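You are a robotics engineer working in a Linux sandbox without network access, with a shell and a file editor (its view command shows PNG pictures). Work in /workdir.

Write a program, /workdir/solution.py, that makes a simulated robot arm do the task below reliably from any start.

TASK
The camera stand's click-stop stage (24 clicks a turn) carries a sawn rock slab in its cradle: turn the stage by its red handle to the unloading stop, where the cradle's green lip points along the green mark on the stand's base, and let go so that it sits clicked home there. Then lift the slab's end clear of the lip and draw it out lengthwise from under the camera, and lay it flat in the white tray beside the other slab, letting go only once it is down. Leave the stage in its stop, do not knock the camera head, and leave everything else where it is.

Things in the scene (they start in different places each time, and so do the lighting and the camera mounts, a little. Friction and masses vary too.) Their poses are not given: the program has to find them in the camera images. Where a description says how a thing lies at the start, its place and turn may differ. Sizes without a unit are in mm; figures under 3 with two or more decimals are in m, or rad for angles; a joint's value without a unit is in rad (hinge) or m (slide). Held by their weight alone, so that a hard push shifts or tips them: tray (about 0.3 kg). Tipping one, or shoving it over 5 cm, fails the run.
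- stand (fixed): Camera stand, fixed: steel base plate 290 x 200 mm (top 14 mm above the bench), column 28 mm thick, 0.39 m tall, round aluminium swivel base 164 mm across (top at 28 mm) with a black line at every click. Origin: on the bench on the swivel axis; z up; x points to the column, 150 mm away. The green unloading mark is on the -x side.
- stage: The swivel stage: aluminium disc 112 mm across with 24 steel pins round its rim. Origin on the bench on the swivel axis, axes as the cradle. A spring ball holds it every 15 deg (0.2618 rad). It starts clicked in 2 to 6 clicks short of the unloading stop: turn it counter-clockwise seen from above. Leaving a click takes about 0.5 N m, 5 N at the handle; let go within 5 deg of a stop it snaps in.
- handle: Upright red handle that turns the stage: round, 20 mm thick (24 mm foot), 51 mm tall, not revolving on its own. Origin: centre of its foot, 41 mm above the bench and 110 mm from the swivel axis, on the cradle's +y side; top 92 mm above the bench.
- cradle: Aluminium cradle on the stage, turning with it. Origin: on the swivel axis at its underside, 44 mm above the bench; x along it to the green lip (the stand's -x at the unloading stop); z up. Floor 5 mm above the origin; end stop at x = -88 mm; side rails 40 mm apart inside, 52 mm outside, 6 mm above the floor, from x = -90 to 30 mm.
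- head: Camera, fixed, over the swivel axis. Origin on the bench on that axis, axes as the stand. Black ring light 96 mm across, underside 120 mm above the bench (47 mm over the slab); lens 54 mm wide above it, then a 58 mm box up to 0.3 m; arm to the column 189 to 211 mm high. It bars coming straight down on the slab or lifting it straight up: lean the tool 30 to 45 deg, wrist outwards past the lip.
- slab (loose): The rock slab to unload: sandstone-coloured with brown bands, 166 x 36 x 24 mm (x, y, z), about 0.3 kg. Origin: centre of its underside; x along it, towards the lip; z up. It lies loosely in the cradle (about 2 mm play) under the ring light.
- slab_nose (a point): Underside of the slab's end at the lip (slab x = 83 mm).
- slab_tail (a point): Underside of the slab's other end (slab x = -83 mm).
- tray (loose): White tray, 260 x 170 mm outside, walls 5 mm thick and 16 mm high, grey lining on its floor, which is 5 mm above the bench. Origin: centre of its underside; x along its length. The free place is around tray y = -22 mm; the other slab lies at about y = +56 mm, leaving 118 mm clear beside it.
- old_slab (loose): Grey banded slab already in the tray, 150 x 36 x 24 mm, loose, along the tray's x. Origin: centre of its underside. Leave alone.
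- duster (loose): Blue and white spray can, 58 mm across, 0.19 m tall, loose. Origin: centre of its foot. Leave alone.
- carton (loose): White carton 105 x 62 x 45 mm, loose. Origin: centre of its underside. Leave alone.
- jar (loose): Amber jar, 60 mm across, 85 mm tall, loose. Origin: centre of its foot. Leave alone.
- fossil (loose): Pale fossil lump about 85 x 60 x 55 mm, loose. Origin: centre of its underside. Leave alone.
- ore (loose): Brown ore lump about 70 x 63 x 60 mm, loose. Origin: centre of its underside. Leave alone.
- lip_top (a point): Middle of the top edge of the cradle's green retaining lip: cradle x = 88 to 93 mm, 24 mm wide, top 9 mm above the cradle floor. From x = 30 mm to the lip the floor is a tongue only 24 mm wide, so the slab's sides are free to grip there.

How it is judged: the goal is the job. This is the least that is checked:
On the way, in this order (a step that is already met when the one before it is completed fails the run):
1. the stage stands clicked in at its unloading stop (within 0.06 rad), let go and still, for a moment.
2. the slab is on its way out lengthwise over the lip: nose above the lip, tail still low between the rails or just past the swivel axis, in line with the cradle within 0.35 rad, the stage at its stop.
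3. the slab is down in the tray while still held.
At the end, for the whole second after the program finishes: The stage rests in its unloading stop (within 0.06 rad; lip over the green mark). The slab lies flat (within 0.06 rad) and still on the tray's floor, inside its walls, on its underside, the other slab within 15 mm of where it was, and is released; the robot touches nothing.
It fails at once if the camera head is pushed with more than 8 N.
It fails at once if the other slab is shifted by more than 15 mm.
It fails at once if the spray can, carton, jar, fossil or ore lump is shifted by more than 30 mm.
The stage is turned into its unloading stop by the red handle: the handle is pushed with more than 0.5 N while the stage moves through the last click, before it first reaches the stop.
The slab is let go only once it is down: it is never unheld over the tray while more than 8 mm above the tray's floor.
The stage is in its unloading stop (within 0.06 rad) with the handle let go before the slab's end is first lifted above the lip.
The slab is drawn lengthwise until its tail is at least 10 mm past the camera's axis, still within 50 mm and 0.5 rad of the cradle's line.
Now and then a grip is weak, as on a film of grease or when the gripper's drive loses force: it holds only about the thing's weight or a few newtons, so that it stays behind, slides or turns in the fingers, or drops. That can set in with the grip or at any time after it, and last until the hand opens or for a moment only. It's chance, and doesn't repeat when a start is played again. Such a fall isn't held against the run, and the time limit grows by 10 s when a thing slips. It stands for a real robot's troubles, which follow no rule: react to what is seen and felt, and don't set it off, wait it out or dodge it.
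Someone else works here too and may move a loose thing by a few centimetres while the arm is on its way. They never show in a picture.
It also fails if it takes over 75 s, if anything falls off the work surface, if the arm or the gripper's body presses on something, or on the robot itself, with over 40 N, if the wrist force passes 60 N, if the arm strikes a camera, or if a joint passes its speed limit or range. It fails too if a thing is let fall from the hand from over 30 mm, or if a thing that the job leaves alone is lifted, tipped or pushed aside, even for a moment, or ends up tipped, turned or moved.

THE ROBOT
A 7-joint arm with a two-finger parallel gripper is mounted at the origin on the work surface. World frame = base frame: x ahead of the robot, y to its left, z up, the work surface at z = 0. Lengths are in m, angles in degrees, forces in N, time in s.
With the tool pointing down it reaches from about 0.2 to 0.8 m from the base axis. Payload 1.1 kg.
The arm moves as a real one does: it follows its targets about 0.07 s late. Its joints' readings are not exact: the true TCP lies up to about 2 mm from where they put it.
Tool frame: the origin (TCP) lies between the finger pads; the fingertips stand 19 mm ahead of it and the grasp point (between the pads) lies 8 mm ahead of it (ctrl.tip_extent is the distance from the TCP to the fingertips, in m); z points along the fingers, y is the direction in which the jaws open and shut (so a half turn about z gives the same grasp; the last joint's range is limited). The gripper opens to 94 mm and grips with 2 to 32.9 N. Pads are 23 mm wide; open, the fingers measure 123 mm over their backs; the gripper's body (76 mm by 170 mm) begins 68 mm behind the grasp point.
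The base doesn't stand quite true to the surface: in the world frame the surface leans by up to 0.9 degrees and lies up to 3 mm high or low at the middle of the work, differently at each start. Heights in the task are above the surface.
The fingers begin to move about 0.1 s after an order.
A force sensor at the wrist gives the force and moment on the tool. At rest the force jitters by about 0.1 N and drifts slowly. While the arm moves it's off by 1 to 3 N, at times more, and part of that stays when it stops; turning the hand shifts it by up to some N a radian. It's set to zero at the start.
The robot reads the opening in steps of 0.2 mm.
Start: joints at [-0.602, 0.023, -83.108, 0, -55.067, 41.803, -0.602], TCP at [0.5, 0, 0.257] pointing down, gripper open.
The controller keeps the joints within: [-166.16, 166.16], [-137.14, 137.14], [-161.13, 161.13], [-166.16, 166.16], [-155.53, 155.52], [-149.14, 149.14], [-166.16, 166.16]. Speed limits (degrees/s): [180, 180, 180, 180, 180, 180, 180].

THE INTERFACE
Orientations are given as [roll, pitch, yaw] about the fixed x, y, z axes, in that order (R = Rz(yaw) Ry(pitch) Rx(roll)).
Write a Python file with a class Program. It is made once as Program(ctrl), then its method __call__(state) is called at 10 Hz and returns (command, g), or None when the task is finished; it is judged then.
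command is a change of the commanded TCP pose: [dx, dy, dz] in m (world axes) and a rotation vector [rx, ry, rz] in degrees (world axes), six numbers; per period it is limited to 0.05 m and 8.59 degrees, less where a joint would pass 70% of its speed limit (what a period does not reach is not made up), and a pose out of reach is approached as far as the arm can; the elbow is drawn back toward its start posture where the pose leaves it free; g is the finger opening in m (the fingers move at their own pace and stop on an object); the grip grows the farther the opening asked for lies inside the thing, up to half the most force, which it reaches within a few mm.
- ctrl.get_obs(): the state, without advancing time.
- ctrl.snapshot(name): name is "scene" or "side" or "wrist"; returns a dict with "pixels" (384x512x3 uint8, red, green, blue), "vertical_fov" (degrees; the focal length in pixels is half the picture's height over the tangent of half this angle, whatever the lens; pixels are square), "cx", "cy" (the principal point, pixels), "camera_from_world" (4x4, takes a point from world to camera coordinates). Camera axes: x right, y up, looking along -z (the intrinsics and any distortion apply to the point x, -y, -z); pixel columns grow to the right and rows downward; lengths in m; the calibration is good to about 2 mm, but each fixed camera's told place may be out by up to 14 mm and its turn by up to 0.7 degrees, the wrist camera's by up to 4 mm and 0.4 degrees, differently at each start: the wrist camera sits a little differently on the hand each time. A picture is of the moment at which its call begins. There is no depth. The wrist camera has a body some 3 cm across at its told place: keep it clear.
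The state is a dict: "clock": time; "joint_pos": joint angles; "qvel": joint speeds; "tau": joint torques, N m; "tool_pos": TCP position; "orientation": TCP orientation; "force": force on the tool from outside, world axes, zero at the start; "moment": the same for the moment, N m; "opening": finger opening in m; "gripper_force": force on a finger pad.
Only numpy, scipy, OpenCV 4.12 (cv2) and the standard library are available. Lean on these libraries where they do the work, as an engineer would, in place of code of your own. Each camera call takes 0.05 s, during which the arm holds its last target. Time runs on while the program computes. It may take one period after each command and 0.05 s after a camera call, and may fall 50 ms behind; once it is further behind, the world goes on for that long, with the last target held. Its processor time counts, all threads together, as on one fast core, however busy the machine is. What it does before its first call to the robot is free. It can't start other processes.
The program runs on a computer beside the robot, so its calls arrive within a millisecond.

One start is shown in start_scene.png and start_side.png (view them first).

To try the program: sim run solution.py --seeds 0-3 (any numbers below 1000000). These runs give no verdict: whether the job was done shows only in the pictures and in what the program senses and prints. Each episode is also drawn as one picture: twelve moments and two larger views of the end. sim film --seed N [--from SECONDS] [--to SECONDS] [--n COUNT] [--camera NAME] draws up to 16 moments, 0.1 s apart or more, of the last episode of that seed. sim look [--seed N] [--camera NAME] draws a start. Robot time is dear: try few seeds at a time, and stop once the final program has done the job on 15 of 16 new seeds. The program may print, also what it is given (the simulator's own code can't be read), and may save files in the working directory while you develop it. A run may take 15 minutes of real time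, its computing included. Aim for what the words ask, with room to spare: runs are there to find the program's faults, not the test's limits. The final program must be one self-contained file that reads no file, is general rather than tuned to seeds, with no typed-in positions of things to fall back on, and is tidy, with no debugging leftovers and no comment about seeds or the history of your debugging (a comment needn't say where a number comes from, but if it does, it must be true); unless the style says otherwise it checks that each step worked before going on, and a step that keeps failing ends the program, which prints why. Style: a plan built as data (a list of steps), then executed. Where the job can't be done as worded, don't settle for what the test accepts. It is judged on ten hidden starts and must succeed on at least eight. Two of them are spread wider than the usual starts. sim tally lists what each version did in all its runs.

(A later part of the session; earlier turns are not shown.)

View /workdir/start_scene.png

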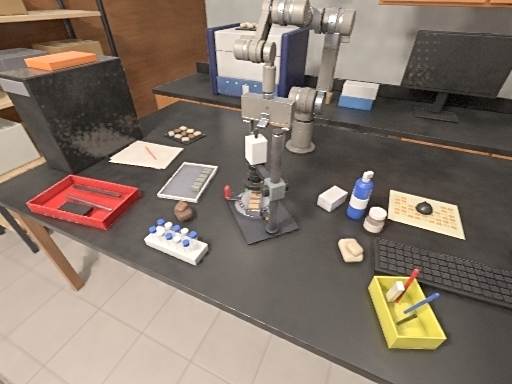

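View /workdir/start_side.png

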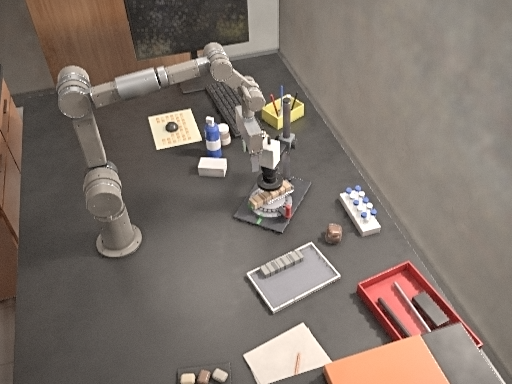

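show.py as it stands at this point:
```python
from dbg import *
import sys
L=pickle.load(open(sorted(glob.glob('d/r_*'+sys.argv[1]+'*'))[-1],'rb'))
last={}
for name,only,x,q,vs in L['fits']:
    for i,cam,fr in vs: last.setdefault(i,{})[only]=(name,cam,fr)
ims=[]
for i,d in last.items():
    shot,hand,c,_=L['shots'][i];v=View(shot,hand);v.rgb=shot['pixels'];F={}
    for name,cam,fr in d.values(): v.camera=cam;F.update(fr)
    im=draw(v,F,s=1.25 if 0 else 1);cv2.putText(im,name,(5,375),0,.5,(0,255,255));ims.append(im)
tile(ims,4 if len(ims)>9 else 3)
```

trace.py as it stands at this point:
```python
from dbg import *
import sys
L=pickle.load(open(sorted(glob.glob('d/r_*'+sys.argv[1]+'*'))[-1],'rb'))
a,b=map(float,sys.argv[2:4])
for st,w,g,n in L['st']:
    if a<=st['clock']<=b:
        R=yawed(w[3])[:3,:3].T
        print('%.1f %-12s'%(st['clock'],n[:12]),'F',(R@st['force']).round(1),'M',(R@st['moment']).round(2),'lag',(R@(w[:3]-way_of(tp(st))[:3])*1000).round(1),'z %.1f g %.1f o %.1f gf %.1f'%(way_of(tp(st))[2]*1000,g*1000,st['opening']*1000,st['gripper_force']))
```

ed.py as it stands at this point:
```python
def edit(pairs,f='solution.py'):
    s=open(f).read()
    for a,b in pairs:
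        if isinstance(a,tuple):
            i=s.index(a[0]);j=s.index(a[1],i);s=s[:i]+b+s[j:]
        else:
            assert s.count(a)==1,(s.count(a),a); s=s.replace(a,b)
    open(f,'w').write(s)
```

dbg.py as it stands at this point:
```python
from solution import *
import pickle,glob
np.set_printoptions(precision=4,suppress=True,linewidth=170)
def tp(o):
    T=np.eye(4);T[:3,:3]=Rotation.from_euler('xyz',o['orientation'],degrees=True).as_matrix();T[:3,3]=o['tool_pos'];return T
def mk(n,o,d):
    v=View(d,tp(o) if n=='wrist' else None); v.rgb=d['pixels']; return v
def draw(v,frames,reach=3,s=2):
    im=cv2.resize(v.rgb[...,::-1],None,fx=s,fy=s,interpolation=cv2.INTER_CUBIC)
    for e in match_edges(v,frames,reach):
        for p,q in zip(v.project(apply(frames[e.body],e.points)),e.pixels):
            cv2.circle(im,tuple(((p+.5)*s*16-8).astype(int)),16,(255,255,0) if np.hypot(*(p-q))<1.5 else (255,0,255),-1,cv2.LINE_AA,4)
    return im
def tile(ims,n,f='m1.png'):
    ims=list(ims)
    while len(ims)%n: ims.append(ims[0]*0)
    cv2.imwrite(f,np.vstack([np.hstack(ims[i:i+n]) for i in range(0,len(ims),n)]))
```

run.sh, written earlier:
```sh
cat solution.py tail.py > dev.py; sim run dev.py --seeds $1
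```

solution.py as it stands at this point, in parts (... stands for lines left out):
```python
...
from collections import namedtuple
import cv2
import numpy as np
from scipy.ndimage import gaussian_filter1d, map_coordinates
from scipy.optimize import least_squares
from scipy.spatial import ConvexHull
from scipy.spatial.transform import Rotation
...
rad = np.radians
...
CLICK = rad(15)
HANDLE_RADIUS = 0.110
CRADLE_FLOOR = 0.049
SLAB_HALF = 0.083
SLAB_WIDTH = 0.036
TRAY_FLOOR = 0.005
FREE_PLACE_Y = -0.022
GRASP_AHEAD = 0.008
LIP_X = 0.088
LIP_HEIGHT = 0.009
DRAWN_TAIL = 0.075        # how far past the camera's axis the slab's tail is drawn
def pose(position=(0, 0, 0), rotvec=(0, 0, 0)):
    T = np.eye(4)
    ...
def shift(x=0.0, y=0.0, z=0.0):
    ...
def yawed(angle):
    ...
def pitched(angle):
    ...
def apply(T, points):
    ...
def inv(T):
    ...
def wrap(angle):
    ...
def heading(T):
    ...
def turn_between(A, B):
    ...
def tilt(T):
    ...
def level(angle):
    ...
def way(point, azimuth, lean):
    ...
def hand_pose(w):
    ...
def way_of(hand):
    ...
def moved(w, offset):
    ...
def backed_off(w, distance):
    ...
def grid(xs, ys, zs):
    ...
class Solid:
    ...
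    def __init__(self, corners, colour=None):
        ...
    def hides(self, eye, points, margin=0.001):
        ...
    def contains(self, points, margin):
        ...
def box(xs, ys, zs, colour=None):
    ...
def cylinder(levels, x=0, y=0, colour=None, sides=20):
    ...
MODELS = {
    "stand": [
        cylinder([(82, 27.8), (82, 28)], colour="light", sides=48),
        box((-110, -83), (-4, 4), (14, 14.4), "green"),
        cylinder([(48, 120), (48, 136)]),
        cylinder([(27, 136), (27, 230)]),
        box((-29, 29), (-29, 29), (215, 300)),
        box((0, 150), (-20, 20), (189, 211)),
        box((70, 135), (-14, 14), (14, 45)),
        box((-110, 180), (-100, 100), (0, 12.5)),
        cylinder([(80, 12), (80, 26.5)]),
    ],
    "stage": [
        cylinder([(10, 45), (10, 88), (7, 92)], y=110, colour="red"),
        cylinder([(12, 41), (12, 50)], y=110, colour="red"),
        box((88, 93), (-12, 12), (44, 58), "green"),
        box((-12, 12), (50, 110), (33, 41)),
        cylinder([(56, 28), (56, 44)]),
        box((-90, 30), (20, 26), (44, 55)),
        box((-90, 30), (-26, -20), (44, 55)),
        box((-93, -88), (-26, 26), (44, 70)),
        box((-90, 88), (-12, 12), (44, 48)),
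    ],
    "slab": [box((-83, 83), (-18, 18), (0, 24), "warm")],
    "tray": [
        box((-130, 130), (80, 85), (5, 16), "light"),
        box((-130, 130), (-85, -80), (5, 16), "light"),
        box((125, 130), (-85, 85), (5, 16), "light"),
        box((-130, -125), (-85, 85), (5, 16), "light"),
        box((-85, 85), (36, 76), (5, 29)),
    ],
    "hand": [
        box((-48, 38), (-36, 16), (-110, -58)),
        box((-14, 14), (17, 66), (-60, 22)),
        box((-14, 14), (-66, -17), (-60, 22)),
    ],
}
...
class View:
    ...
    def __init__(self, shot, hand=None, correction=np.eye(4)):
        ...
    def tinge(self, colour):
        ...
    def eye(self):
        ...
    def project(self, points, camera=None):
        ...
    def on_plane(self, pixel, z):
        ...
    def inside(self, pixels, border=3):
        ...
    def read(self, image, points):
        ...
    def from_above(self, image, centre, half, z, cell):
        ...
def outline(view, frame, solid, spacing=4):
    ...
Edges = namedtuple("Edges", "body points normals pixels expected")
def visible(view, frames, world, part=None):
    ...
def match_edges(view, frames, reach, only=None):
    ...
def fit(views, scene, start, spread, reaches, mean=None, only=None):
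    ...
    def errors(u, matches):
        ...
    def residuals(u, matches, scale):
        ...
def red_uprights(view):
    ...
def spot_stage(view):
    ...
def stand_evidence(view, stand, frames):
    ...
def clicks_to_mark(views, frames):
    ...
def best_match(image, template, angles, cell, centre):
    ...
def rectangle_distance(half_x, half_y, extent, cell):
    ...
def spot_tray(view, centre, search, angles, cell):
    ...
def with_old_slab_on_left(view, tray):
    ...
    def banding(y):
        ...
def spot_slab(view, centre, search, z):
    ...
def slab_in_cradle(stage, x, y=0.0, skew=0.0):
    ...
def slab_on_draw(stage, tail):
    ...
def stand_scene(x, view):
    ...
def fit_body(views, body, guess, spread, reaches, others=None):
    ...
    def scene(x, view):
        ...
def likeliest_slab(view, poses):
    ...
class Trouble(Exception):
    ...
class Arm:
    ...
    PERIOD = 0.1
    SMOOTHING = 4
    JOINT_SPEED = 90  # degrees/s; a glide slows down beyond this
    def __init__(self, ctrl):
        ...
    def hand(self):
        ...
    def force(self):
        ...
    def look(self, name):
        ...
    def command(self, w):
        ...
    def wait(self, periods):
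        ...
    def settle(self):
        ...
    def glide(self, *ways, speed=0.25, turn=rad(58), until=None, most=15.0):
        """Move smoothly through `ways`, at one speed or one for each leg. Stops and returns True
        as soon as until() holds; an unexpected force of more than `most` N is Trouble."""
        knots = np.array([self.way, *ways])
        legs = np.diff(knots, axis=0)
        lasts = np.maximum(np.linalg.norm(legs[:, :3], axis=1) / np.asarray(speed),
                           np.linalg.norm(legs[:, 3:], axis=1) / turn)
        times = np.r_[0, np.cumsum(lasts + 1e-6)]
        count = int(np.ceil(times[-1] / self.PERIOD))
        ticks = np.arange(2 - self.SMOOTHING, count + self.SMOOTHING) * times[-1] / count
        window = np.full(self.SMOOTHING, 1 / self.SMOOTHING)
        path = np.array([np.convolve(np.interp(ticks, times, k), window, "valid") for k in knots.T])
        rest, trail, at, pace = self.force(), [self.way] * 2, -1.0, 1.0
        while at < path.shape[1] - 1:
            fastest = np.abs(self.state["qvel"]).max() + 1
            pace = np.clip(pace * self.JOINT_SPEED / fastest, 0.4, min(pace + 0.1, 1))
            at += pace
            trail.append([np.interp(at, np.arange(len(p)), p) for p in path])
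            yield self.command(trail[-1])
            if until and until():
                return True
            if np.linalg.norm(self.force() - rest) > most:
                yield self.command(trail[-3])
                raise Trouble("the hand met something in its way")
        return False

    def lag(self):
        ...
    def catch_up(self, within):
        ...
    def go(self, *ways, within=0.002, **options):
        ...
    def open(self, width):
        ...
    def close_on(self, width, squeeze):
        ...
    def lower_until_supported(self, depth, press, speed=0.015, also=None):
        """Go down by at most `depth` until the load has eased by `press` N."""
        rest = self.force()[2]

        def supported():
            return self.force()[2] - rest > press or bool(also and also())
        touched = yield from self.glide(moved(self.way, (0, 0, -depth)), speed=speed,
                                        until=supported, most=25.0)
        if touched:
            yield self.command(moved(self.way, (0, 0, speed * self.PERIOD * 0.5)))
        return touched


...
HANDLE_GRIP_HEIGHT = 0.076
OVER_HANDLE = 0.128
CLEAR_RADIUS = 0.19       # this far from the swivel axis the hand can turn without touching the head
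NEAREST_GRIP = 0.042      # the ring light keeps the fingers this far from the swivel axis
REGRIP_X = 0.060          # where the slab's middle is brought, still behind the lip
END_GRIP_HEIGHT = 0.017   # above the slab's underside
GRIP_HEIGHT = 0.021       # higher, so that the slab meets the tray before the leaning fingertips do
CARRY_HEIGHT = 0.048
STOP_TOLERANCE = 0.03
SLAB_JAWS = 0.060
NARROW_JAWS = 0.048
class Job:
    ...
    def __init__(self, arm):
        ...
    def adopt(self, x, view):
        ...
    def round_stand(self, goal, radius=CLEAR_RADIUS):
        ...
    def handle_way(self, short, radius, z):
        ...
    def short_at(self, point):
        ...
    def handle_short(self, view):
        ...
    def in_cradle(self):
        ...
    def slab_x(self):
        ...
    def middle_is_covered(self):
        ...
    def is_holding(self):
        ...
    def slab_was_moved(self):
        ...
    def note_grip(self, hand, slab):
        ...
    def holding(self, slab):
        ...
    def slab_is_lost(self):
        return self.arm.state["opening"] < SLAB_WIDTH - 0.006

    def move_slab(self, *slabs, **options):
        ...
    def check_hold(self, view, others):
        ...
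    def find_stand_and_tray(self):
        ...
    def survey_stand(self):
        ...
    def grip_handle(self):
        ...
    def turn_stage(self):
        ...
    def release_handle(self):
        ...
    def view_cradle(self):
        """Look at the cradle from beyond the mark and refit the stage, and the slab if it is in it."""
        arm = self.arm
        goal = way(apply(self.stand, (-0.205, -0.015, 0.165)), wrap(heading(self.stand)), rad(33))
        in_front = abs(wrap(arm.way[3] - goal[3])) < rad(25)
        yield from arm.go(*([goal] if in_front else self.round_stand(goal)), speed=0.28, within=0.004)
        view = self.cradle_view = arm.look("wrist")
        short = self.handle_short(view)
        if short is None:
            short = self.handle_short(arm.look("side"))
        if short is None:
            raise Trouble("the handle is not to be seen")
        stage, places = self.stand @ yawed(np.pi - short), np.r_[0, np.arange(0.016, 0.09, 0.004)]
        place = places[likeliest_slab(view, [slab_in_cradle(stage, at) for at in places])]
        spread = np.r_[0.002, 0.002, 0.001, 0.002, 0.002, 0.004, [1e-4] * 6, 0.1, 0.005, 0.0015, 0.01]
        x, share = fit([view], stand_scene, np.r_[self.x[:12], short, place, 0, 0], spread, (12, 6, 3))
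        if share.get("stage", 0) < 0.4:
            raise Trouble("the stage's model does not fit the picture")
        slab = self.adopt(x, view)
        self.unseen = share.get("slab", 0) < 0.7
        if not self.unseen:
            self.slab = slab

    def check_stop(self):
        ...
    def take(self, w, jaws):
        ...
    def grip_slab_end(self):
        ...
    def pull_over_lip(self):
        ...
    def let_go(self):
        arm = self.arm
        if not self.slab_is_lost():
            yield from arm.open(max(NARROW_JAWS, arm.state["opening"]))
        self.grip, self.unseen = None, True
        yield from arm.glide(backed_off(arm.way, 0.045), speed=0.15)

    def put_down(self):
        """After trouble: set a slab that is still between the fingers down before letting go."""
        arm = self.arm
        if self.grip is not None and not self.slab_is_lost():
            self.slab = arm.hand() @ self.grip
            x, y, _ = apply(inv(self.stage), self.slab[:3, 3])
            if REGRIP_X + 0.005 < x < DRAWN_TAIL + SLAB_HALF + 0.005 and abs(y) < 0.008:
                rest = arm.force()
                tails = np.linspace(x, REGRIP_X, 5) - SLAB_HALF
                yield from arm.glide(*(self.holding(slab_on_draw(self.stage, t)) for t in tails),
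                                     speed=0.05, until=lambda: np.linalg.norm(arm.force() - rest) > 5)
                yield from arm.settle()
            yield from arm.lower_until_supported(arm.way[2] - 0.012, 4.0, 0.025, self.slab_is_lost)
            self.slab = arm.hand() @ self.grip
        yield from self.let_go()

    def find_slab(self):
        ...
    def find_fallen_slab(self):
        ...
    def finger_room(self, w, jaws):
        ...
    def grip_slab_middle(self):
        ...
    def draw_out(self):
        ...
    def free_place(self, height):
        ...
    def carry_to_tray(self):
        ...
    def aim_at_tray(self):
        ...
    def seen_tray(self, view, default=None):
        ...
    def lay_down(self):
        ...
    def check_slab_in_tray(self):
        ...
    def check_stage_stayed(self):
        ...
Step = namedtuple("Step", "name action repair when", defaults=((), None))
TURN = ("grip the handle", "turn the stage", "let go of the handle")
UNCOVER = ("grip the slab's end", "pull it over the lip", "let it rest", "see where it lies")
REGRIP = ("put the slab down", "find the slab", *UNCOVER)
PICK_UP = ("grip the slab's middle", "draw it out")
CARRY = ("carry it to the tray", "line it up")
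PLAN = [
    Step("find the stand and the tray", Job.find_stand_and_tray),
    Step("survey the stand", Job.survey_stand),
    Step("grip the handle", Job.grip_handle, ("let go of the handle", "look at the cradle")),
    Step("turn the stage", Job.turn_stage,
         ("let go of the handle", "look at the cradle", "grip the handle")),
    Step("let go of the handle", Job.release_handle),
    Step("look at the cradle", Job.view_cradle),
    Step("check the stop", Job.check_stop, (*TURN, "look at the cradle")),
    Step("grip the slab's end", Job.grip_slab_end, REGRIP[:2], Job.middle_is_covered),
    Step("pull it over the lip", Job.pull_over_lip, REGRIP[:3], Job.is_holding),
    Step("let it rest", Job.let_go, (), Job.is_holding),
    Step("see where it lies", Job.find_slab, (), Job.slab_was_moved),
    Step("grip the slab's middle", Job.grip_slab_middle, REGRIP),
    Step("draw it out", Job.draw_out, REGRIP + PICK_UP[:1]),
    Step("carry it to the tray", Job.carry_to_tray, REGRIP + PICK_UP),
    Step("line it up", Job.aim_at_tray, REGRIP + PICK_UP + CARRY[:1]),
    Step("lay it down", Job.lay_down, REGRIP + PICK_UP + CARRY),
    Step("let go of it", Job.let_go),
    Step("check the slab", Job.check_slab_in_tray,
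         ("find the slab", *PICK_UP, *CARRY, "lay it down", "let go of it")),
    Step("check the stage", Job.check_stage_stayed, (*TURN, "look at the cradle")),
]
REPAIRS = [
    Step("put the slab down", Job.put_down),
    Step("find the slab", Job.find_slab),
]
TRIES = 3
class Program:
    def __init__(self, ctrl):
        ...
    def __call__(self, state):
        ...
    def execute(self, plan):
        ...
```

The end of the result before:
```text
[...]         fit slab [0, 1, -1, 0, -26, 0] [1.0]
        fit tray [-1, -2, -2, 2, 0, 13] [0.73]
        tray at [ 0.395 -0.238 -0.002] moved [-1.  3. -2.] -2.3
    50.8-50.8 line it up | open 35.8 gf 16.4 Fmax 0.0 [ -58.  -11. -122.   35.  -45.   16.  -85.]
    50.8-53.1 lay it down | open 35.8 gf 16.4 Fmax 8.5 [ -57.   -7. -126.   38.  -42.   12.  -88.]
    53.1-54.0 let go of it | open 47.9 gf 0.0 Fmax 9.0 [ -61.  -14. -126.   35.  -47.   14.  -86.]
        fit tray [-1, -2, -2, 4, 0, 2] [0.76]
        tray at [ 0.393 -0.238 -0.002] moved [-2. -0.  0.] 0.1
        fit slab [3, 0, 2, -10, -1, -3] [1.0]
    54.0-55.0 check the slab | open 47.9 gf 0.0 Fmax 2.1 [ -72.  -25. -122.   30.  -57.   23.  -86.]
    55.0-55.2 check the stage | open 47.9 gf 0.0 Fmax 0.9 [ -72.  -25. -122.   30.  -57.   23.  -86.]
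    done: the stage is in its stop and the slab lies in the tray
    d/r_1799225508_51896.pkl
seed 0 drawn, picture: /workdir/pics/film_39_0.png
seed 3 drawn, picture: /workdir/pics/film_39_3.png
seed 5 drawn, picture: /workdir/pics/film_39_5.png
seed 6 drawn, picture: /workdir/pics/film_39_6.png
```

```bash
cd /workdir; python3 show.py 1799225496; mv m1.png m2.png; python3 show.py 1799225497;  python3 -c "
import cv2,numpy as np
cv2.imwrite('m1.png',np.vstack([cv2.imread('m2.png')[384:],cv2.imread('m1.png')[384:]]))"; python3 trace.py 1799225499 28.2 35.6 | awk 'NR%2||NR>62'; python3 trace.py 1799225508 37.3 38.6
```

View /workdir/m1.png

```text
28.2 draw it out  F [-0.2  0.9 -2.8] M [0.02 0.63 0.05] lag [-2.1 -0.3  2.9] z 79.6 g 0.0 o 35.8 gf 16.4
28.4 draw it out  F [ 0.3  0.3 -2.5] M [-0.02  0.59  0.02] lag [-6.5 -1.   5.3] z 80.5 g 0.0 o 35.8 gf 16.4
28.6 draw it out  F [-0.6  1.3 -3.4] M [0.09 0.67 0.09] lag [-13.9  -2.6  -0.8] z 87.2 g 0.0 o 35.8 gf 16.4
28.8 draw it out  F [ 1.5 -0.   1.7] M [-0.02 -0.02  0.01] lag [-13.3   2.2  -3.7] z 91.0 g 0.0 o 36.2 gf 1.7
29.0 draw it out  F [-0.9  1.1 -0.5] M [-0.    0.31  0.01] lag [-11.5   1.2  -1.2] z 89.3 g 0.0 o 36.2 gf 0.1
29.2 draw it out  F [-0.8  0.2 -0.7] M [0.01 0.41 0.01] lag [-10.8   0.3   0. ] z 88.9 g 0.0 o 36.2 gf 0.3
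29.4 draw it out  F [0.3 0.3 0.9] M [0.01 0.35 0.02] lag [-11.    0.3  -0.3] z 89.8 g 0.0 o 36.2 gf 0.0
29.6 draw it out  F [ 0.1  0.5 -0.2] M [-0.    0.36  0.03] lag [-11.1   0.2  -0.4] z 90.4 g 0.0 o 36.2 gf 0.0
29.8 draw it out  F [-0.6  0.4 -0.3] M [0.   0.37 0.03] lag [-6.5  0.3 -0.5] z 90.7 g 0.0 o 36.2 gf 0.0
30.0 draw it out  F [0.  0.9 0.2] M [0.02 0.37 0.04] lag [-0.9  0.7 -0.7] z 90.9 g 0.0 o 36.2 gf 0.0
30.2 draw it out  F [-0.3  0.9  0.5] M [0.01 0.38 0.04] lag [ 0.  -0.2 -0.8] z 91.0 g 0.0 o 36.2 gf 0.0
30.4 draw it out  F [-0.6  0.5  0.2] M [0.01 0.39 0.02] lag [-0.1 -0.4 -0.8] z 91.0 g 0.0 o 36.2 gf 0.0
30.6 put the slab F [-0.6  0.3  0.3] M [0.01 0.36 0.03] lag [ 1.  -0.7 -0.7] z 90.8 g 0.0 o 36.2 gf 0.0
30.9 put the slab F [-1.   0.   0.4] M [0.02 0.38 0.03] lag [ 6.2  1.  -0.3] z 90.3 g 0.0 o 36.2 gf 0.0
31.1 put the slab F [-0.7  0.5  0.4] M [0.02 0.36 0.05] lag [ 7.6  0.1 -1.6] z 91.3 g 0.0 o 36.2 gf 0.0
31.3 put the slab F [-0.1  0.9 -0.1] M [0.01 0.36 0.03] lag [ 7.3 -0.  -1.3] z 90.7 g 0.0 o 36.2 gf 0.0
31.5 put the slab F [-1.   1.   0.1] M [0.01 0.35 0.04] lag [ 7.2 -0.1 -1.3] z 90.2 g 0.0 o 36.2 gf 0.0
31.7 put the slab F [-0.3  1.3 -0.4] M [-0.01  0.36  0.03] lag [ 7.3  0.1 -1.3] z 89.7 g 0.0 o 36.2 gf 0.0
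31.9 put the slab F [-0.7  0.7  0.8] M [0.01 0.34 0.06] lag [ 7.3  0.2 -1.3] z 89.1 g 0.0 o 36.2 gf 0.0
32.1 put the slab F [0.3 0.4 1.1] M [0.02 0.33 0.05] lag [ 7.4  0.3 -1.3] z 88.5 g 0.0 o 36.2 gf 0.0
32.3 put the slab F [-1.2  0.8  0.3] M [0.01 0.33 0.04] lag [ 7.4  0.3 -1.3] z 87.9 g 0.0 o 36.2 gf 0.0
32.5 put the slab F [-0.2  0.4  0.7] M [0.01 0.32 0.03] lag [ 7.3  0.2 -1.2] z 87.4 g 0.0 o 36.2 gf 0.0
32.7 put the slab F [-0.3  0.4 -0.3] M [0.02 0.33 0.03] lag [ 7.3  0.2 -1.2] z 86.9 g 0.0 o 36.2 gf 0.0
32.9 put the slab F [0.2 1.2 0.2] M [-0.01  0.33  0.04] lag [ 4.2  0.2 -1. ] z 86.5 g 0.0 o 36.2 gf 0.0
33.1 put the slab F [-0.2  0.3  0.2] M [0.01 0.32 0.03] lag [ 0.2  0.1 -0.8] z 86.2 g 0.0 o 36.2 gf 0.0
33.3 put the slab F [-0.5  0.8  0.3] M [0.01 0.33 0.02] lag [-0.6  0.7 -1.5] z 86.3 g 0.0 o 36.2 gf 0.0
33.5 put the slab F [-0.3  0.5  0.4] M [0.01 0.32 0.02] lag [-0.8  1.9 -4.8] z 86.5 g 0.0 o 36.2 gf 0.0
33.7 put the slab F [-0.9  0.3  0.8] M [-0.    0.32  0.03] lag [-0.8  3.6 -7.6] z 84.5 g 0.0 o 36.2 gf 0.0
33.9 put the slab F [ 0.1 -0.1  1.1] M [0.01 0.32 0.02] lag [-0.3  0.8 -5.6] z 77.6 g 0.0 o 36.2 gf 0.0
34.1 put the slab F [-0.2  0.3  0.4] M [0.02 0.32 0.01] lag [-0.3  0.3 -4.9] z 72.0 g 0.0 o 36.2 gf 0.0
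34.3 put the slab F [ 0.   0.2 -0.3] M [0.01 0.32 0.02] lag [-0.4  0.2 -4.8] z 67.0 g 0.0 o 36.2 gf 0.0
34.5 put the slab F [-0.2  0.9 -0. ] M [0.02 0.32 0.02] lag [-0.4  0.1 -4.8] z 62.0 g 0.0 o 36.2 gf 0.0
34.6 put the slab F [-0.4  0.4  0.1] M [0.01 0.31 0.02] lag [-0.4  0.1 -4.8] z 59.6 g 0.0 o 36.2 gf 0.0
34.7 put the slab F [0.4 1.1 0.4] M [0.03 0.32 0.04] lag [-0.5  0.  -4.7] z 57.1 g 0.0 o 36.2 gf 0.0
34.8 put the slab F [-18.1   2.7  22.8] M [0.7  0.71 0.42] lag [-0.9  0.1 -2.5] z 56.1 g 0.0 o 36.2 gf 14.1
34.9 put the slab F [-22.7   3.6  27.6] M [0.82 0.94 0.47] lag [-1.1  0.1 -2.4] z 56.0 g 48.0 o 36.2 gf 17.3
35.0 put the slab F [-22.7   3.6  27.7] M [0.81 0.96 0.47] lag [-1.1  0.1 -2.4] z 56.0 g 48.0 o 36.2 gf 17.3
35.1 put the slab F [-23.   -6.6  18. ] M [-0.62  2.15 -0.07] lag [-3.   3.8 -0.5] z 56.4 g 48.0 o 45.3 gf 13.3
35.2 put the slab F [-19.3  -8.1  16.6] M [-0.94  1.67 -0.37] lag [-6.4  4.6  4. ] z 56.5 g 48.0 o 47.5 gf 11.4
35.3 put the slab F [-0.2  1.3 -0.1] M [0.03 0.34 0.05] lag [-0.6  1.4 -3.6] z 57.2 g 48.0 o 47.9 gf 0.0
35.4 put the slab F [0.2 1.3 1. ] M [0.05 0.27 0.07] lag [ 0.5 -1.8 -4.2] z 57.8 g 48.0 o 47.9 gf 0.0
35.5 put the slab F [-1.   1.5  4. ] M [ 0.29 -0.01  0.16] lag [-0.7 -0.2  1.9] z 54.1 g 48.0 o 47.9 gf 1.9
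35.6 put the slab F [-0.8  1.8  5.7] M [ 0.33 -0.19  0.18] lag [-3.9 -0.2  6.6] z 53.9 g 48.0 o 47.9 gf 2.4
37.4 grip the sla F [-1.1 -0.3 -0.3] M [ 0.    0.39 -0.05] lag [-0.4  0.8 -0.9] z 77.6 g 38.0 o 41.4 gf 0.0
37.5 grip the sla F [-1.2  0.1 -0.3] M [ 0.06  0.39 -0.01] lag [-0.5  0.9 -0.9] z 77.6 g 36.5 o 39.8 gf 0.2
37.6 grip the sla F [-1.  -0.   0.1] M [ 0.1   0.35 -0.  ] lag [-0.4  0.6 -0.8] z 77.6 g 35.0 o 38.2 gf 0.3
37.7 grip the sla F [-1.   0.3  0.3] M [0.1  0.33 0.01] lag [-0.4  0.5 -0.8] z 77.6 g 0.0 o 36.6 gf 0.4
37.8 grip the sla F [-1.1 -0.  -1.3] M [ 0.05  0.5  -0.  ] lag [-0.5  0.6 -0.9] z 77.6 g 0.0 o 35.8 gf 16.4
37.9 grip the sla F [-0.9  0.4 -0.6] M [0.21 0.41 0.14] lag [-0.5  0.5 -0.9] z 77.6 g 0.0 o 35.8 gf 16.5
38.0 grip the sla F [-0.4  0.1 -0.2] M [0.13 0.32 0.05] lag [-0.5  0.4 -0.9] z 77.7 g 0.0 o 36.0 gf 7.2
38.1 draw it out  F [-0.6  0.1 -0.3] M [0.13 0.31 0.06] lag [-0.2  0.7  0.7] z 77.7 g 0.0 o 36.0 gf 7.1
38.2 draw it out  F [-1.6 -1.  -1.1] M [-0.06  0.49 -0.1 ] lag [-1.9  0.7  2.5] z 77.7 g 0.0 o 36.0 gf 7.1
38.3 draw it out  F [-0.8 -1.  -0.8] M [ 0.01  0.35 -0.07] lag [-4.6  0.   4.5] z 77.5 g 0.0 o 36.0 gf 7.1
38.4 draw it out  F [-0.6 -0.7 -1.3] M [ 0.03  0.39 -0.06] lag [-7.1  0.6  4.9] z 79.1 g 0.0 o 36.0 gf 7.1
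38.5 draw it out  F [-1.  -1.1 -3.5] M [-0.01  0.73 -0.05] lag [-11.1  -0.8   2.3] z 82.0 g 0.0 o 35.8 gf 16.4
38.6 draw it out  F [-0.7 -0.4 -2.2] M [ 0.04  0.59 -0.02] lag [-15.4  -1.1  -2.4] z 87.0 g 0.0 o 35.8 gf 16.4
```

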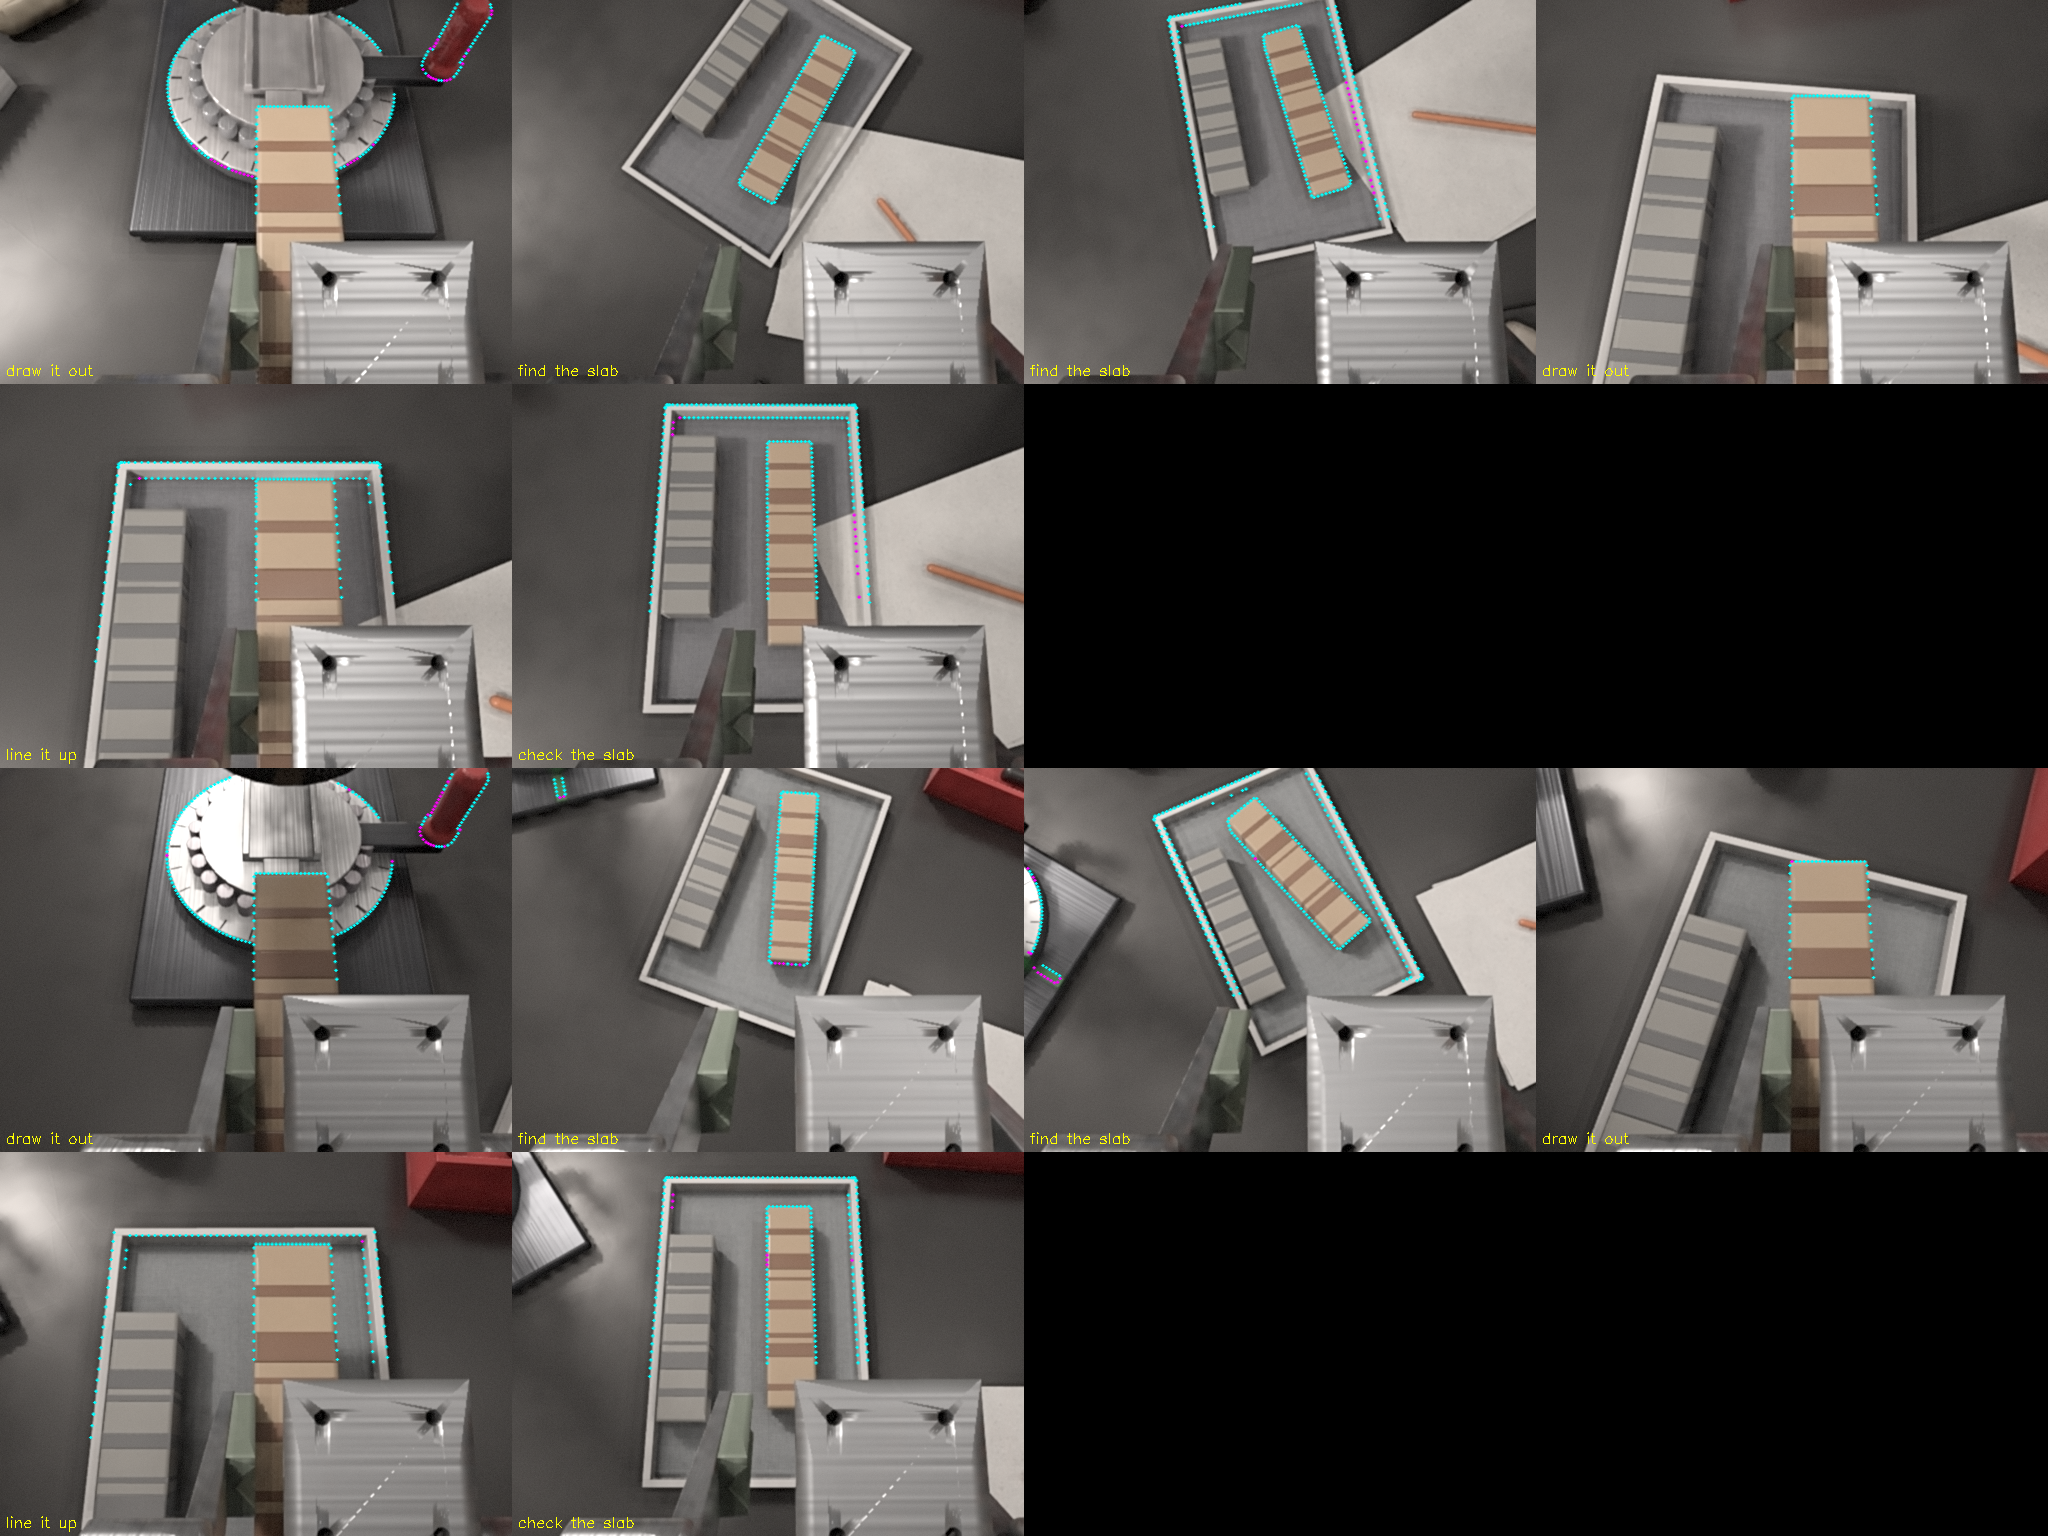

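```bash
cd /workdir; python3 - <<'E'
from ed import edit
edit([
('''        return self.arm.state["opening"] < SLAB_WIDTH - 0.006
''','''        state = self.arm.state
        return state["opening"] < SLAB_WIDTH - 0.006 or state["gripper_force"] < 0.3
'''),
('''        if not self.slab_is_lost():
            yield from arm.open(''','''        if arm.state["opening"] > 0.02:
            yield from arm.open('''),
("            if np.linalg.norm(self.force() - rest) > most:","            force = self.force()\n            if np.linalg.norm(force - rest) > most and np.linalg.norm(force) > np.linalg.norm(rest):"),
("speed * self.PERIOD * 0.5)","speed * self.PERIOD)"),
("4.0, 0.025, self.slab_is_lost)","4.0, 0.018, self.slab_is_lost)"),
('''        stage, places = self.stand @ yawed(np.pi - short), np.r_[0, np.arange(0.016, 0.09, 0.004)]
''','''        stage = self.stand @ yawed(np.pi - short)
        places = np.r_[0, np.arange(0.016, 0.09, 0.004)] if self.unseen else self.x[13:14]
'''),
('''        self.unseen = share.get("slab", 0) < 0.7
        if not self.unseen:
            self.slab = slab
''','''        if share.get("slab", 0) > 0.7:
            self.slab, self.unseen = slab, False
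'''),
])
E
cat > t5.py <<'E'
from dbg import *
for f in sorted(glob.glob('d/p_*')):
    D=pickle.load(open(f,'rb'));view=mk('side',D['st'],D['side'])
    tray,sc=spot_tray(view,np.array([.55,0,0]),.7,rad(np.arange(0,180,4)),.005);tray=with_old_slab_on_left(view,tray)
    def banding(y):
        lines = np.array([grid(np.linspace(-0.07, 0.07, 60), (y + dy,), (0.027,)) for dy in (-0.008, 0, 0.008)])
        light = view.read(view.channels["light"], apply(tray, lines)).mean(0)
        return np.median(np.abs(light[3:] - light[:-3]))
    print('%.1f/%.1f'%(banding(.056),banding(-.056)),end='  ')
E
python3 t5.py; echo; bash run.sh 8-15 > o.txt 2>&1; grep -E "^seed.*:|peaks| s, |done|giving|moved|d/r_|clicks|Error" o.txt | cut -c1-150
```

```text
20.0/0.7  15.5/1.3  18.0/0.5  22.9/0.7  17.1/0.9  18.3/0.6  19.0/1.1  17.5/1.0  19.2/0.8  23.4/0.6  16.1/0.8  19.3/0.7  12.4/2.4  15.0/0.9  18.5/0.6  25.4/0.5  
seed 8: ran (41.1 s, 0.35 s of it while the program computed)
  peaks (forces smoothed over 0.04 s; joint_speed as a share of its limit): {'wrist_N': 19.11, 'joint_speed': 0.63}
    the stage is 5 clicks short of its stop
        tray at [ 0.535 -0.46   0.001] moved [ 3. -7.  1.] -0.7
        tray at [ 0.534 -0.461  0.002] moved [-1. -1.  1.] -0.1
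    done: the stage is in its stop and the slab lies in the tray
    d/r_1799225597_54330.pkl
seed 9: ran (39.68 s, 0.38 s of it while the program computed)
  peaks (forces smoothed over 0.04 s; joint_speed as a share of its limit): {'wrist_N': 18.29, 'joint_speed': 0.68}
    the stage is 2 clicks short of its stop
        tray at [ 0.512 -0.407  0.003] moved [-10.  -8.   3.] 0.6
        tray at [ 0.512 -0.407  0.003] moved [-0.  0.  0.] -0.1
        tray at [ 0.511 -0.407  0.004] moved [-1. -0.  2.] -0.0
    done: the stage is in its stop and the slab lies in the tray
    d/r_1799225593_53294.pkl
seed 10: ran (39.24 s, 0.49 s of it while the program computed)
  peaks (forces smoothed over 0.04 s; joint_speed as a share of its limit): {'wrist_N': 19.65, 'joint_speed': 0.64}
    the stage is 2 clicks short of its stop
        tray at [ 0.601 -0.283 -0.003] moved [-1. -5. -3.] 0.7
        tray at [ 0.599 -0.284 -0.002] moved [-2. -0.  1.] 0.1
    done: the stage is in its stop and the slab lies in the tray
    d/r_1799225595_53890.pkl
seed 11: ran (40.1 s, 0.65 s of it while the program computed)
  peaks (forces smoothed over 0.04 s; joint_speed as a share of its limit): {'wrist_N': 23.55, 'joint_speed': 0.68}
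    the stage is 2 clicks short of its stop
        tray at [ 0.544 -0.326  0.   ] moved [-5. -4.  0.] -0.8
        tray at [ 0.542 -0.327  0.001] moved [-1. -1.  1.] -0.1
    done: the stage is in its stop and the slab lies in the tray
    d/r_1799225598_51360.pkl
seed 12: ran (42.69 s, 0.44 s of it while the program computed)
  peaks (forces smoothed over 0.04 s; joint_speed as a share of its limit): {'wrist_N': 20.09, 'joint_speed': 0.67}
    the stage is 6 clicks short of its stop
        tray at [ 0.554 -0.329  0.   ] moved [ -6. -10.   0.] -0.8
        tray at [ 0.548 -0.326  0.008] moved [-6.  3.  8.] -0.2
    done: the stage is in its stop and the slab lies in the tray
    d/r_1799225632_51349.pkl
seed 13: ran (39.68 s, 0.38 s of it while the program computed)
  peaks (forces smoothed over 0.04 s; joint_speed as a share of its limit): {'wrist_N': 15.92, 'joint_speed': 0.6}
    the stage is 6 clicks short of its stop
    19.5 s, check the stop: the green mark is not to be seen
    28.4 s, check the stop: the stage stands 7.8 deg short of its stop
    38.2 s, check the stop: the stage stands 7.9 deg short of its stop
    giving up: 'check the stop' failed 3 times
    d/r_1799225632_52377.pkl
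seed 14: ran (40.58 s, 0.58 s of it while the program computed)
  peaks (forces smoothed over 0.04 s; joint_speed as a share of its limit): {'wrist_N': 21.47, 'joint_speed': 0.68}
    the stage is 2 clicks short of its stop
        tray at [ 0.458 -0.285  0.003] moved [ -8. -11.   3.] 0.3
        tray at [ 0.458 -0.285  0.003] moved [ 0.  0. -0.] -0.0
        tray at [ 0.457 -0.285  0.004] moved [-1. -0.  1.] -0.2
    done: the stage is in its stop and the slab lies in the tray
    d/r_1799225635_53803.pkl
seed 15: ran (41.35 s, 0.5 s of it while the program computed)
  peaks (forces smoothed over 0.04 s; joint_speed as a share of its limit): {'wrist_N': 17.76, 'joint_speed': 0.62}
    the stage is 5 clicks short of its stop
        tray at [ 0.496 -0.254 -0.002] moved [-3. -1. -2.] -0.8
        tray at [ 0.495 -0.255 -0.001] moved [-2. -1.  1.] -0.0
    done: the stage is in its stop and the slab lies in the tray
    d/r_1799225638_54282.pkl
seed 8 drawn, picture: /workdir/pics/film_47_8.png
seed 9 drawn, picture: /workdir/pics/film_47_9.png
seed 10 drawn, picture: /workdir/pics/film_47_10.png
seed 11 drawn, picture: /workdir/pics/film_47_11.png
seed 12 drawn, picture: /workdir/pics/film_47_12.png
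seed 13 drawn, picture: /workdir/pics/film_47_13.png
seed 14 drawn, picture: /workdir/pics/film_47_14.png
seed 15 drawn, picture: /workdir/pics/film_47_15.png
```

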